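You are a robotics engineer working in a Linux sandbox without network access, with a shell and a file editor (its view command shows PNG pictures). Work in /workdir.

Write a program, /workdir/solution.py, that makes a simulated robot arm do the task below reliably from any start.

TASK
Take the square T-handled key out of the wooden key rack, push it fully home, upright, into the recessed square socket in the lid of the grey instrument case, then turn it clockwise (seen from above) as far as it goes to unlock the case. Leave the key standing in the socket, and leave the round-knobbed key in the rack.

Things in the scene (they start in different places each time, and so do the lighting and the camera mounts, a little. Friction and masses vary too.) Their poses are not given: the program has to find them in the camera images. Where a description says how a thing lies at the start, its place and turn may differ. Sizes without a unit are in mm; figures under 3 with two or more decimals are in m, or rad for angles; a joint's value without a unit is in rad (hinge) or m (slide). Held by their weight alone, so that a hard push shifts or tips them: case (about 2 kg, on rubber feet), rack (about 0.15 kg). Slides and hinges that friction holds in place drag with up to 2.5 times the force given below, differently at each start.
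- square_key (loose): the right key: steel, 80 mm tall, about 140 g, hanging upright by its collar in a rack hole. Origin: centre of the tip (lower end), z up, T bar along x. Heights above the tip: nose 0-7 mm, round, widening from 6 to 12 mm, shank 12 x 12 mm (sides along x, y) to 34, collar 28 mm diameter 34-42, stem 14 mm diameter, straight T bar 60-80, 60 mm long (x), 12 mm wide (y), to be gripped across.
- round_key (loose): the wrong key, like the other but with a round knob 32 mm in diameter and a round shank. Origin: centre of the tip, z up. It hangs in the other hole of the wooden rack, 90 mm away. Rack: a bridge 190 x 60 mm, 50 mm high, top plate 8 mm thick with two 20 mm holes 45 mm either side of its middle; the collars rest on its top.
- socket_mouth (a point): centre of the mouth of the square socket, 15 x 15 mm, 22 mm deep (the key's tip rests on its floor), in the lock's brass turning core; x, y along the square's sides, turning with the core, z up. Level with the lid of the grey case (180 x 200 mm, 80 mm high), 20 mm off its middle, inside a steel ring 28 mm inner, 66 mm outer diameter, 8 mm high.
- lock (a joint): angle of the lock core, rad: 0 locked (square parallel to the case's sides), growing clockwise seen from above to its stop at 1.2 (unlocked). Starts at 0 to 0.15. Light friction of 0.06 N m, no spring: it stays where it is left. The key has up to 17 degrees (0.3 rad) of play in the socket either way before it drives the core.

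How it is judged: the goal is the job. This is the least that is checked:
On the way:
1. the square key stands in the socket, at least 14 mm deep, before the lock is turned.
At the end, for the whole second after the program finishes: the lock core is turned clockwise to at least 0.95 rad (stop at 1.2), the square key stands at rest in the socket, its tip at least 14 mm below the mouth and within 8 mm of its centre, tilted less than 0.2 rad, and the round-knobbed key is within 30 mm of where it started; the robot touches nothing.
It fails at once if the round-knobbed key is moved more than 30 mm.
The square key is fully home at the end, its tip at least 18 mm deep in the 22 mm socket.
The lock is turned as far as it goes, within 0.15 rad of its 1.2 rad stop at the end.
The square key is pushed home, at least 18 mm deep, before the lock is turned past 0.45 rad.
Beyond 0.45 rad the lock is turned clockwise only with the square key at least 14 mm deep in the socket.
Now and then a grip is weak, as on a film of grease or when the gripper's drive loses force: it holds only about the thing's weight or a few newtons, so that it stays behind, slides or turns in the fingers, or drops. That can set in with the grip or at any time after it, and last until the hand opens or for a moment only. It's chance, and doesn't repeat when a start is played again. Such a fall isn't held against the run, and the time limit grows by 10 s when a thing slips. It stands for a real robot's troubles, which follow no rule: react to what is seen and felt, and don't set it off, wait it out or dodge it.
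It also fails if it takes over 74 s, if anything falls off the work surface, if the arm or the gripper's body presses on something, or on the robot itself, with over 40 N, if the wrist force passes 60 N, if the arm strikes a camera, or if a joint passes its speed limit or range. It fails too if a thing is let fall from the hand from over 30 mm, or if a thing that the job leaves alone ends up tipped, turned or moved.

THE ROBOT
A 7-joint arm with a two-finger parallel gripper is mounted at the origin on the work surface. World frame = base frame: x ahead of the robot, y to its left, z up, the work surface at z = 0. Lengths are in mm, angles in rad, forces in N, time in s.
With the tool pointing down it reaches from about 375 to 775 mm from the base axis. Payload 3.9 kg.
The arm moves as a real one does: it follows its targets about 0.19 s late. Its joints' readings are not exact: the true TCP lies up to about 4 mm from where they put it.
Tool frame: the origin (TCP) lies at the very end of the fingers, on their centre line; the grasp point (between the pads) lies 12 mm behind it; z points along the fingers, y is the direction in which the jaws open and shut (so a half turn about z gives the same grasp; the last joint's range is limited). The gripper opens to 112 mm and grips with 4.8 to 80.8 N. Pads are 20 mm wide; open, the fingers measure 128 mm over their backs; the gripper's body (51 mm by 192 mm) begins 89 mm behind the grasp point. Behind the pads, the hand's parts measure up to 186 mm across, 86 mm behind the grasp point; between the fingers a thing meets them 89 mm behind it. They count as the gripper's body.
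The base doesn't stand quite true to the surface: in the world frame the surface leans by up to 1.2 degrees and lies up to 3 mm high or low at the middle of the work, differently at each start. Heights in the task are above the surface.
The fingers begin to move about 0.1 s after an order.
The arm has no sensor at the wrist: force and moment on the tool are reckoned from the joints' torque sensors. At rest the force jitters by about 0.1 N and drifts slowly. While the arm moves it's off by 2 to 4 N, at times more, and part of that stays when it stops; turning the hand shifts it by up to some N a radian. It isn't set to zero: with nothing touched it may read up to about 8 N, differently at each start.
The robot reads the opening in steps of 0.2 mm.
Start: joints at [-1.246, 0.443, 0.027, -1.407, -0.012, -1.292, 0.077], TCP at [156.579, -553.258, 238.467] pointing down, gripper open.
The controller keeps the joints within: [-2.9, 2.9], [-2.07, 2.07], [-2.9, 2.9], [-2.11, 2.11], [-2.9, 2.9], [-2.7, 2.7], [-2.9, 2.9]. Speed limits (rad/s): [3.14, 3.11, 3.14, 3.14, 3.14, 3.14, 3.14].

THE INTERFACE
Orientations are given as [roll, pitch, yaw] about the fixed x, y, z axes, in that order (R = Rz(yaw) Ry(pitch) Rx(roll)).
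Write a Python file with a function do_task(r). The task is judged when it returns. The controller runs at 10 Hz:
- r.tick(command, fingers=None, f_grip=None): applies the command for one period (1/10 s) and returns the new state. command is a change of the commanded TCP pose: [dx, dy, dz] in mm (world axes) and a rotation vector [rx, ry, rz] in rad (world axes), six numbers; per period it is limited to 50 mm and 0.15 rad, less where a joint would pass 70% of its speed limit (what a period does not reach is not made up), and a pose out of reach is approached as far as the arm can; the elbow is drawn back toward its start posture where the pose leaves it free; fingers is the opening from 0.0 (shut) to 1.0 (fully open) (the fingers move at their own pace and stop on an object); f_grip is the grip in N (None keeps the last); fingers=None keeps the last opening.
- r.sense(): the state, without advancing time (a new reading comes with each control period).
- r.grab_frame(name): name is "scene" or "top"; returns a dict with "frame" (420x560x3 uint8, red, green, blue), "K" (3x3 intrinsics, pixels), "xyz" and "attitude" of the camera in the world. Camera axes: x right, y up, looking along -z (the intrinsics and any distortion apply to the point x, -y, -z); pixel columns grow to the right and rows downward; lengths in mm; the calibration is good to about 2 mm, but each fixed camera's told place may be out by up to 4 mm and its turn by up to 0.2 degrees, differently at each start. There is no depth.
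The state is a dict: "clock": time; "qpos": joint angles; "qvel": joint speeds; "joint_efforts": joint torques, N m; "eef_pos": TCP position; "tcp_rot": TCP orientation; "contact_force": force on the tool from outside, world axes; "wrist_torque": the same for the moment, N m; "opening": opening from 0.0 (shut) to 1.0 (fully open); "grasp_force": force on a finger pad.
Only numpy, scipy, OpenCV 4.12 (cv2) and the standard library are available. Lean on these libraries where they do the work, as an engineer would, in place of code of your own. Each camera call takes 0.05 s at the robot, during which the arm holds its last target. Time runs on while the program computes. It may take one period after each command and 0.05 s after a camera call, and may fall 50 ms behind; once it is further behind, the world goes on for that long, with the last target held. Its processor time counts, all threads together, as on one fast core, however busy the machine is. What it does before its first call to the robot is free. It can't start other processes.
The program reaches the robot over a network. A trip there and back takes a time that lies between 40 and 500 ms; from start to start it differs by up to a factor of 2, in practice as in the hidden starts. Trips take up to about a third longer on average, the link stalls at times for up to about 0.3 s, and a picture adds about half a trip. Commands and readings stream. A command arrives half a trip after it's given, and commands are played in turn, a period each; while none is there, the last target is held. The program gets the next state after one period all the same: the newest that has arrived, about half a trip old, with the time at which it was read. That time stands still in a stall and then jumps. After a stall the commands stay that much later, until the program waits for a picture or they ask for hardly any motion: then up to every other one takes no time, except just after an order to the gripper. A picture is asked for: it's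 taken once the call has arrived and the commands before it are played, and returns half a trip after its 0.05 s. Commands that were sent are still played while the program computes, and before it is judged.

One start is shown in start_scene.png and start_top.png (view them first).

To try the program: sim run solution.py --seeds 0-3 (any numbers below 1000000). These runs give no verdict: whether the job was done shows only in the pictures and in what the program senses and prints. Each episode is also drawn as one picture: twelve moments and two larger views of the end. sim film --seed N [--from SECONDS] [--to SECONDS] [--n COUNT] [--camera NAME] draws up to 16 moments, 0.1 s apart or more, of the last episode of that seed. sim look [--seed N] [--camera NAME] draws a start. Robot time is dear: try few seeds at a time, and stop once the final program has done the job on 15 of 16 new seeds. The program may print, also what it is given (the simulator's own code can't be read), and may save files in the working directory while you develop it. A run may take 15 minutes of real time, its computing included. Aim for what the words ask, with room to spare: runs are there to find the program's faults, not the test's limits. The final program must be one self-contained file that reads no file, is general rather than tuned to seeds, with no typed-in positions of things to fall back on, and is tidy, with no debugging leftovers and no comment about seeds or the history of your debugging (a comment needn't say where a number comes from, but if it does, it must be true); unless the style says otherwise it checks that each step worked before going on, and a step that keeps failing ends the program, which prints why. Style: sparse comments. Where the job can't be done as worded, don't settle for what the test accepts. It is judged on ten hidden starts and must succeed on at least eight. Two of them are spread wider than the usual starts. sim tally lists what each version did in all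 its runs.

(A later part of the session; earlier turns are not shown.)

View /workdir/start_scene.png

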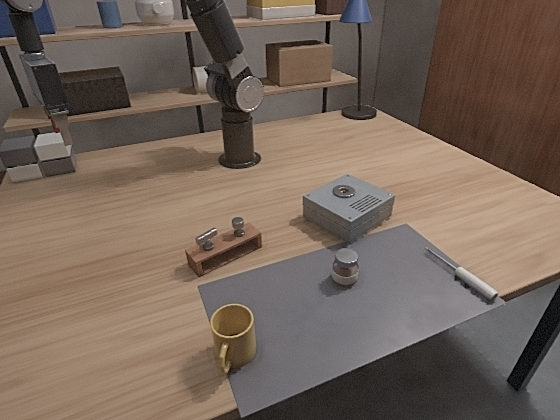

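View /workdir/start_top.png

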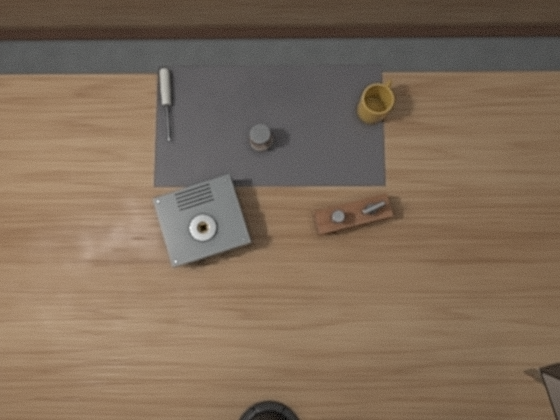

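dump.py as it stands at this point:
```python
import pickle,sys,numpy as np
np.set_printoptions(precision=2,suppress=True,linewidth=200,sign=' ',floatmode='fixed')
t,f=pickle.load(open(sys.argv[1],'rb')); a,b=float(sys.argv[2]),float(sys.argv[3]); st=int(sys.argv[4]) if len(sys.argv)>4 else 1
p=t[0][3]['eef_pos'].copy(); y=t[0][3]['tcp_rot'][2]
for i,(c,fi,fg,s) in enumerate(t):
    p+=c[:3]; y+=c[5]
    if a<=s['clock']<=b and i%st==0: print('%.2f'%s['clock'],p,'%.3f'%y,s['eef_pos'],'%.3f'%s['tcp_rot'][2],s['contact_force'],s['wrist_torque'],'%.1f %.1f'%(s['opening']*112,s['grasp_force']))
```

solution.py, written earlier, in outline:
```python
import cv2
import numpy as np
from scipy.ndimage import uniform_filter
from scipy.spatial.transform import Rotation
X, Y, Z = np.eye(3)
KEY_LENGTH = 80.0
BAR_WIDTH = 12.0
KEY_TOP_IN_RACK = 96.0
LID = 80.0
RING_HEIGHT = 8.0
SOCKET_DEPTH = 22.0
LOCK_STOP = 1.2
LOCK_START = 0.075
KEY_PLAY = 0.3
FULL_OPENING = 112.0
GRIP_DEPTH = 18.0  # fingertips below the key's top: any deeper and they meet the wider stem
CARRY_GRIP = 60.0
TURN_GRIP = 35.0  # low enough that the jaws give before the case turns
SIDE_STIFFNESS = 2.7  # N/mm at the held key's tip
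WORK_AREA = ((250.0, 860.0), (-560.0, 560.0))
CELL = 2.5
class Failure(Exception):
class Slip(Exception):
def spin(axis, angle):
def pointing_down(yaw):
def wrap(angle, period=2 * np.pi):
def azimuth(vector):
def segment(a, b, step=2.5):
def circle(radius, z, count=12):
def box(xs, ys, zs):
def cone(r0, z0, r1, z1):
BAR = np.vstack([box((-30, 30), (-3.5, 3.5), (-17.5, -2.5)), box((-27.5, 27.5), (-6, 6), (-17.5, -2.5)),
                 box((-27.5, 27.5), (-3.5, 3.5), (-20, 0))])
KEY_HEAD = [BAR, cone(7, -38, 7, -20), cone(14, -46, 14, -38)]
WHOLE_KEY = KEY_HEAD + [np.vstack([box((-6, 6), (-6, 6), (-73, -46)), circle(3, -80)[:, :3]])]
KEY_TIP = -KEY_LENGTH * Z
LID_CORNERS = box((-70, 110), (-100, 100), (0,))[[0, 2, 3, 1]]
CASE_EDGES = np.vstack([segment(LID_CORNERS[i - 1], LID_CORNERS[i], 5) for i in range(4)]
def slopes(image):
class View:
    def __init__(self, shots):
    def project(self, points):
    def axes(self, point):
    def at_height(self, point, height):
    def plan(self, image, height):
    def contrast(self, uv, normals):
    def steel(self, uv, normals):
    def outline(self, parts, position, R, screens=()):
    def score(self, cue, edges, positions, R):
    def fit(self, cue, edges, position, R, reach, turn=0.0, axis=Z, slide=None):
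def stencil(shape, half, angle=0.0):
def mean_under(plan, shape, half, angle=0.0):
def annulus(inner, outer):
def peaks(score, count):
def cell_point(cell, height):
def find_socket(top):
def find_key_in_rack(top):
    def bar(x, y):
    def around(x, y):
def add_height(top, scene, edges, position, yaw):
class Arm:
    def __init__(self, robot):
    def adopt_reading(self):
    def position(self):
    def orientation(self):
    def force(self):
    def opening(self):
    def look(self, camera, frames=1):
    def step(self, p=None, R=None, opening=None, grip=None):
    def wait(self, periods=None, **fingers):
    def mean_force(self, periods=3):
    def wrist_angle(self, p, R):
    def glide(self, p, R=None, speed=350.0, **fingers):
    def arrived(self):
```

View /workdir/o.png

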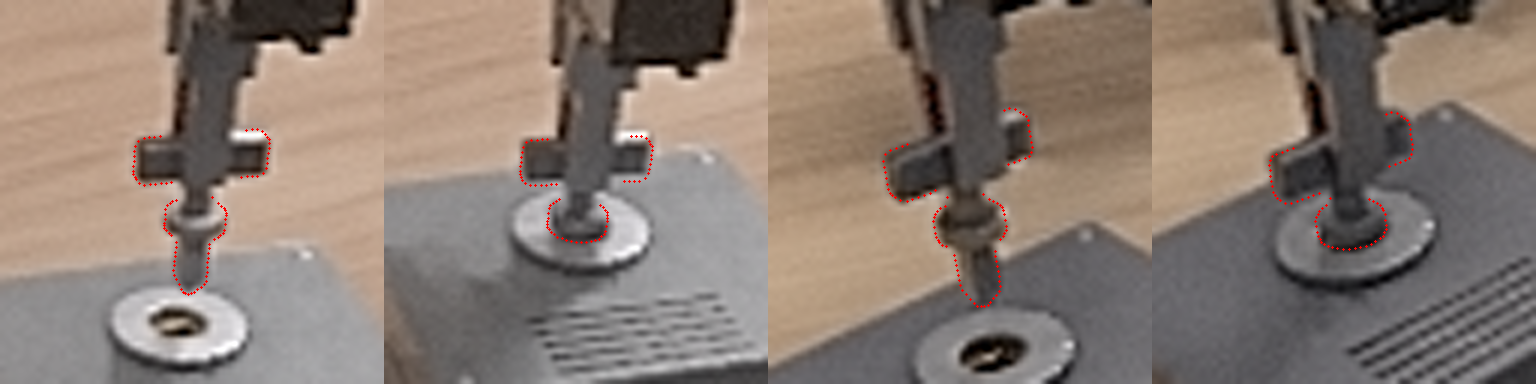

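```bash
cd /workdir; python3 dump.py data/run_6950775596.pkl 12 14.5 2; cat > an.py <<'E'
import pickle,sys
from solution import *
np.set_printoptions(precision=2,suppress=True,linewidth=200,sign=' ',floatmode='fixed')
for n,t0,t1,free in (('6950775596',23.5,31.5,((2,8),(14,18.5))),('6934430895',21.6,29.5,((1.5,7),(13,17)))):
    t,f=pickle.load(open(f'data/run_{n}.pkl','rb'))
    S=[x[3] for x in t]; g=lambda k:np.array([s[k] for s in S])
    c,F,T,E=g('clock'),g('contact_force'),g('wrist_torque'),g('joint_efforts'); R=Rotation.from_euler('xyz',g('tcp_rot')).as_matrix()
    m=sum((c>a)&(c<b) for a,b in free)>0
    A=np.concatenate([np.tile(np.eye(3),(len(c),1,1)),R],2)
    x=np.linalg.lstsq(A[m].reshape(-1,6),F[m].ravel(),rcond=1e-3)[0]; Fr=F-A@x; print(x,Fr[m].std(0))
    Ft=np.einsum('nji,nj->ni',R,F); Tt=np.einsum('nji,nj->ni',R,T)
    B=np.c_[Ft,np.ones(len(c)),R[:,0,0],R[:,1,0]]; y=np.linalg.lstsq(B[m],Tt[m],rcond=1e-3)[0]; print(y.T); Tr=Tt-B@y; print(Tr[m].std(0))
    for i in np.nonzero((c>t0)&(c<t1))[0][::2]: print('%.1f %.2f'%(c[i],S[i]['tcp_rot'][2]),Fr[i],Tr[i],E[i,6].round(2),round(S[i]['opening']*112,1))
    top=View([x[2] for x in f[:2]]); s0=View([x[2] for x in f[2:4]]); s1=View([f[-1][2]])
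    mo,cy=find_socket(top); mo,se=add_height(top,s0,CASE_EDGES,mo,cy)
    for s in (s0,s1): print('case',s.fit(View.contrast,CASE_EDGES,se,spin(Z,cy),6,0.1))
    k=se+58*Z; stop=cy-1.5+(np.pi/2 if 1 else 0)
    for a in (stop,):
        e=s1.outline(KEY_HEAD,k,spin(Z,a)); print('key rel stop',s1.fit(View.contrast,e,k,spin(Z,a),6,0.4),k)
E
python3 an.py
```

```text
12.13 [ 585.58 -307.23   78.72] 1.860 [ 585.57 -307.77   79.29] 1.860 [ -2.35 -10.67  -3.88] [-1.84  0.24  0.50] 11.8 10.0
12.32 [ 585.58 -307.23   78.72] 1.860 [ 585.61 -307.69   79.29] 1.860 [ -2.49 -10.57  -3.97] [-1.84  0.29  0.50] 11.8 33.7
12.53 [ 585.58 -307.23   78.72] 1.860 [ 585.69 -307.68   79.31] 1.860 [ -1.98 -10.49  -4.25] [-1.83  0.19  0.49] 11.8 39.8
12.74 [ 585.58 -307.23   90.94] 1.860 [ 585.77 -307.60   79.32] 1.860 [ -1.74 -10.47  -4.41] [-1.81  0.15  0.48] 11.8 39.8
12.93 [ 585.58 -307.23  115.38] 1.860 [ 586.45 -307.49   80.31] 1.860 [ -1.01 -10.93  -5.08] [-1.88  0.00  0.53] 11.8 39.8
13.12 [ 585.58 -307.23  139.83] 1.860 [ 584.59 -306.94   90.53] 1.860 [-1.37 -9.74 -5.36] [-1.67  0.06  0.50] 11.8 39.8
13.31 [ 585.58 -307.23  164.27] 1.860 [ 585.44 -308.11  116.64] 1.859 [ -2.47 -11.51  -5.32] [-1.97  0.25  0.56] 11.8 39.8
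13.53 [ 585.58 -307.23  184.64] 1.860 [ 584.97 -308.86  144.39] 1.858 [-2.46 -9.00 -4.12] [-1.51  0.29  0.42] 11.8 39.8
13.72 [ 587.58 -300.94  188.72] 1.852 [ 586.30 -306.72  168.49] 1.862 [  0.30 -10.02  -5.89] [-1.70 -0.30  0.49] 11.8 39.8
13.93 [ 596.57 -269.39  188.72] 1.815 [ 586.85 -305.79  185.08] 1.863 [-2.22 -9.80 -3.90] [-1.67  0.26  0.48] 11.8 39.8
14.13 [ 608.54 -212.26  188.72] 1.749 [ 590.48 -296.96  189.97] 1.839 [ -1.86 -11.55  -4.72] [-1.88  0.17  0.48] 11.8 39.8
14.29 [ 615.58 -148.84  188.72] 1.675 [ 597.83 -268.04  190.89] 1.810 [ -1.98 -11.11  -5.36] [-1.88  0.15  0.53] 11.8 39.8
[-0.27 -4.11 -7.90 -5.63 -2.61 -3.70] [ 0.91  1.12  1.10]
[[-0.00 -0.17 -0.03 -0.08  0.03 -0.01]
 [ 0.17 -0.00 -0.01 -0.05 -0.00 -0.02]
 [ 0.04  0.01  0.00 -0.03 -0.00 -0.02]]
[ 0.03  0.02  0.01]
23.5 1.30 [-8.59  2.94 19.35] [ 0.35 -0.12  0.10] -0.0 11.8
24.1 1.30 [-8.46  2.74 18.55] [ 0.38 -0.09  0.10] 0.01 11.8
24.3 1.30 [-8.41  2.60 18.58] [ 0.37 -0.08  0.11] -0.03 11.8
24.5 1.30 [-8.08  4.09 11.92] [ 0.51  0.03  0.01] 1.12 11.8
24.7 1.21 [-5.36  2.95  5.42] [ 0.28  0.08 -0.05] 1.16 11.8
24.9 1.12 [-2.27  2.93  3.34] [ 0.16  0.06 -0.06] 1.06 12.1
25.1 1.02 [-1.79  2.18  3.26] [ 0.21  0.03 -0.03] 1.09 12.1
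25.3 0.92 [-3.73  3.55  4.47] [ 0.26 -0.03 -0.08] 1.18 12.1
25.5 0.81 [-4.04  2.47  5.85] [ 0.34 -0.04 -0.05] 1.18 12.1
25.8 0.71 [-3.81  2.80  6.39] [ 0.39 -0.06 -0.03] 1.16 12.1
25.8 0.69 [-3.65  2.86  6.65] [ 0.38 -0.08 -0.04] 1.16 12.1
26.1 0.51 [-1.94  1.23  3.24] [ 0.31 -0.10 -0.03] 1.02 12.1
26.3 0.43 [-3.11  1.32  2.23] [ 0.26 -0.09 -0.04] 1.11 12.1
26.5 0.33 [-2.43  1.19  2.87] [ 0.21 -0.09 -0.05] 1.07 12.1
26.7 0.22 [-1.42 -0.02  0.96] [ 0.15 -0.10 -0.05] 1.04 12.1
26.9 0.13 [-1.24 -0.41  0.97] [ 0.12 -0.08 -0.07] 1.02 12.1
27.1 0.03 [ 0.52  0.18  0.48] [ 0.08 -0.03 -0.08] 0.88 12.1
27.3 -0.02 [ 2.21  1.43 -4.06] [ 0.21  0.05 -0.13] 0.84 12.1
27.5 -0.05 [ 2.37 -4.70  3.53] [-0.50  0.13 -0.21] 0.82 12.1
27.8 -0.08 [ 0.50 -9.31  4.70] [-0.87  0.09 -0.23] 0.85 12.3
27.9 -0.11 [-0.83 -9.52  5.08] [-0.93  0.07 -0.22] 0.91 12.3
28.1 -0.14 [-1.45 -9.66  5.36] [-0.98  0.05 -0.19] 0.85 12.5
28.3 -0.17 [-1.84 -9.78  5.26] [-0.99  0.05 -0.17] 0.84 12.5
28.4 -0.18 [-1.48 -9.97  5.63] [-0.98  0.06 -0.16] 0.82 12.5
28.7 -0.23 [-0.93 -9.61 -0.75] [-0.89  0.04 -0.18] 0.79 12.8
28.9 -0.26 [-0.99 -9.47  1.04] [-0.81  0.10 -0.22] 0.81 12.5
29.1 -0.29 [ -1.65 -10.16   1.19] [-0.82  0.10 -0.28] 0.86 12.8
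29.3 -0.32 [-1.42 -9.89  0.60] [-0.80  0.15 -0.31] 0.84 12.8
29.5 -0.32 [-1.44 -9.69 -0.06] [-0.79  0.15 -0.34] 0.84 12.8
29.7 -0.32 [-0.86 -9.67 -0.48] [-0.78  0.14 -0.34] 0.86 12.8
29.9 -0.27 [-1.32 -8.32  1.05] [-0.80  0.10 -0.12] -0.49 12.5
30.1 -0.13 [ 1.20 -9.14  1.23] [-0.82  0.13 -0.08] -0.41 12.5
30.3 -0.10 [ 0.85 -8.87  0.83] [-0.84  0.06 -0.06] -0.39 12.5
30.5 -0.09 [ 0.87 -3.97  1.84] [-0.45  0.05 -0.05] -0.29 14.0
30.7 -0.09 [ 0.28 -3.86 -3.09] [-0.27  0.08 -0.05] -0.26 14.2
30.9 -0.09 [ 0.51 -0.67  1.86] [ 0.02  0.01 -0.03] -0.03 15.4
31.1 -0.09 [ 0.88 -0.08  2.30] [ 0.01  0.01  0.00] 0.64 22.5
31.3 -0.09 [ 1.59 -0.19  1.08] [-0.02 -0.01  0.01] 0.67 33.2
DBG scene 0.73408675 [-4.85 10.14]
case (array([ 556.68,  142.80,   92.21]), np.float64(0.0), np.float32(0.73787445))
case (array([ 556.68,  142.80,   92.21]), np.float64(0.0), np.float32(0.68170714))
key rel stop (array([ 560.20,  146.30,  148.57]), np.float64(0.060000000000000005), np.float32(0.74386746)) [ 556.63  142.38  149.89]
[-3.02  1.38 74.49  3.95 -1.39 75.87] [ 0.99  0.81  1.16]
[[-0.00 -0.03  0.02 -0.02  0.01 -0.01]
 [ 0.03  0.00 -0.06 -0.00 -0.02  0.02]
 [-0.02  0.07 -0.00 -0.03  0.00 -0.01]]
[ 0.03  0.03  0.03]
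21.6 1.86 [-6.41 -0.12 23.82] [ 2.05 -0.40  0.53] -0.17 11.6
22.1 1.86 [-3.33 -0.96 19.36] [ 1.39 -0.63  0.31] -0.16 11.8
22.3 1.84 [-1.42 -1.56 12.93] [ 0.90 -0.80  0.15] 0.96 11.8
22.5 1.76 [-1.51 -0.78 15.07] [ 0.61 -1.08  0.03] 1.09 11.8
22.7 1.67 [-1.78 -0.15 15.29] [ 0.91 -0.99  0.11] 1.04 11.8
22.9 1.57 [-1.28  0.60 16.27] [ 0.94 -1.14  0.08] 1.03 11.8
23.1 1.46 [-2.37 -0.12 15.87] [ 0.84 -1.23 -0.03] 1.2 11.8
23.3 1.38 [-1.87 -1.14 15.29] [ 0.76 -1.23 -0.05] 1.13 11.8
23.5 1.27 [-1.29  0.44 14.26] [ 0.67 -1.30 -0.10] 1.18 11.8
23.7 1.16 [-1.73 -0.76 13.90] [ 0.55 -1.31 -0.13] 1.18 11.8
23.9 1.06 [-0.59 -0.44 12.76] [ 0.45 -1.38 -0.17] 1.16 11.8
24.1 0.96 [-2.73 -0.94 13.52] [ 0.34 -1.35 -0.19] 1.21 11.8
24.3 0.87 [-1.56 -1.17 13.51] [ 0.05 -1.30 -0.28] 1.23 11.8
24.5 0.77 [-0.52 -1.10 12.37] [-0.14 -1.29 -0.33] 1.2 11.8
24.7 0.67 [-0.69 -1.92 12.42] [-0.33 -1.22 -0.37] 1.19 11.8
24.9 0.58 [ 0.53 -2.10 11.97] [-0.40 -1.25 -0.39] 1.06 11.8
25.1 0.54 [ 1.10 -2.78 11.57] [-0.68 -1.22 -0.47] 1.09 11.8
25.3 0.51 [-1.01 -4.13 16.17] [-0.79 -2.04 -0.61] 1.1 11.8
25.5 0.47 [-2.41 -3.71 19.76] [-0.44 -2.42 -0.54] 1.09 11.8
25.7 0.44 [-1.79 -2.51 25.35] [-0.08 -2.63 -0.45] 1.08 11.8
25.9 0.42 [-2.77 -0.75 29.56] [ 0.18 -2.87 -0.39] 1.12 11.8
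26.1 0.39 [-3.75 -1.78 32.83] [ 0.40 -3.00 -0.34] 0.96 11.8
26.3 0.36 [-2.33 -0.36 36.61] [ 0.56 -3.18 -0.31] 1.03 11.8
26.5 0.33 [-3.36 -1.95 32.80] [ 0.49 -3.08 -0.30] 0.94 11.8
26.7 0.30 [-3.95 -2.15 32.64] [ 0.40 -3.06 -0.43] 1.03 11.8
26.8 0.29 [-4.18 -2.35 32.79] [ 0.39 -3.05 -0.46] 1.05 11.8
27.1 0.24 [-4.28 -2.53 28.08] [ 0.28 -2.84 -0.51] 1.05 11.8
27.3 0.24 [-4.70 -2.30 24.72] [ 0.28 -2.80 -0.46] 0.99 11.8
27.5 0.24 [-4.04 -2.79 23.64] [ 0.09 -2.55 -0.50] 1.03 11.8
27.7 0.29 [-2.35 -1.62 26.23] [ 0.11 -2.25 -0.21] -0.37 11.8
27.9 0.43 [-1.66 -0.59 23.30] [ 0.08 -2.19 -0.21] -0.06 11.8
28.1 0.46 [ 0.08 -1.32 24.24] [ 0.17 -2.09 -0.19] -0.11 11.8
28.3 0.47 [ 2.51 -1.47 12.97] [-0.14 -0.83 -0.17] -0.13 11.8
28.5 0.47 [ 1.26 -2.01  8.96] [-0.14 -0.62 -0.12] 0.12 12.5
28.7 0.47 [ 1.69 -0.15 -1.09] [-0.00 -0.03 -0.01] 0.83 15.2
28.9 0.47 [ 1.57  0.90 -1.48] [ 0.02 -0.09 -0.02] 0.93 21.3
29.1 0.47 [ 2.35  1.94 -1.12] [ 0.01 -0.07 -0.01] 1.02 32.4
29.3 0.47 [ 1.99  1.55 -1.01] [ 0.02 -0.07 -0.02] 0.98 43.8
DBG scene 0.7942886 [-6.02 -4.85]
case (array([ 514.78, -271.42,   74.58]), np.float64(-0.01), np.float32(0.79274803))
case (array([ 514.73, -271.79,   74.58]), np.float64(0.0), np.float32(0.7829104))
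key rel stop (array([ 517.16, -270.62,  128.69]), np.float64(0.05), np.float32(0.72128683)) [ 514.73 -271.79  132.58]
```

```bash
cd /workdir; python3 - <<'E'
import pickle
for n,a,b in (('6950775596',11.3,12.8),('6934430895',10,11.8)):
    t,f=pickle.load(open(f'data/run_{n}.pkl','rb'))
    for c,fi,fg,s in t:
        if a<s['clock']<b: print(round(s['clock'],2),fi and round(fi*112,1),fg,round(s['opening']*112,1),round(s['grasp_force'],1))
E
sim tally
```

```text
11.32 20.0 10 26.0 0.0
11.43 18.0 10 23.4 0.0
11.53 16.0 10 21.5 0.0
11.63 14.0 10 19.4 0.0
11.72 12.0 10 18.0 0.0
11.82 10.0 10 15.6 0.0
11.93 8.0 10 13.7 0.2
12.03 0.0 10 11.8 10.0
12.13 0.0 60.0 11.8 10.0
12.22 None None 11.8 12.1
12.32 None None 11.8 33.7
12.41 None None 11.8 39.6
12.53 None None 11.8 39.8
12.63 None None 11.8 39.8
12.74 None None 11.8 39.8
10.07 20.0 10 24.6 0.0
10.19 18.0 10 22.5 0.0
10.28 16.0 10 20.6 0.0
10.38 14.0 10 18.7 0.3
10.47 12.0 10 16.6 0.5
10.59 10.0 10 14.4 0.5
10.67 8.0 10 12.8 0.6
10.79 0.0 10 12.1 9.9
10.88 0.0 60.0 12.1 9.9
10.97 None None 11.6 59.9
11.08 None None 11.6 59.9
11.19 None None 11.6 59.9
11.29 None None 11.6 59.9
11.38 None None 11.6 59.9
11.47 None None 11.6 59.9
11.58 None None 11.6 59.9
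11.69 None None 11.6 59.9
11.79 None None 11.6 59.9
version 1, cap.py: 2 runs, on seeds 0-1; peak wrist force 0 N, highest fall 0 mm, largest shift of a thing to be left alone 0 mm
version 2, t.py: 1 runs, on seeds 0; peak wrist force 15 N, highest fall 0 mm, largest shift of a thing to be left alone 0 mm
version 3, t.py: 2 runs, on seeds 0-1; peak wrist force 38 N, highest fall 0 mm, largest shift of a thing to be left alone 0 mm
The program as it stands hasn't run.
```

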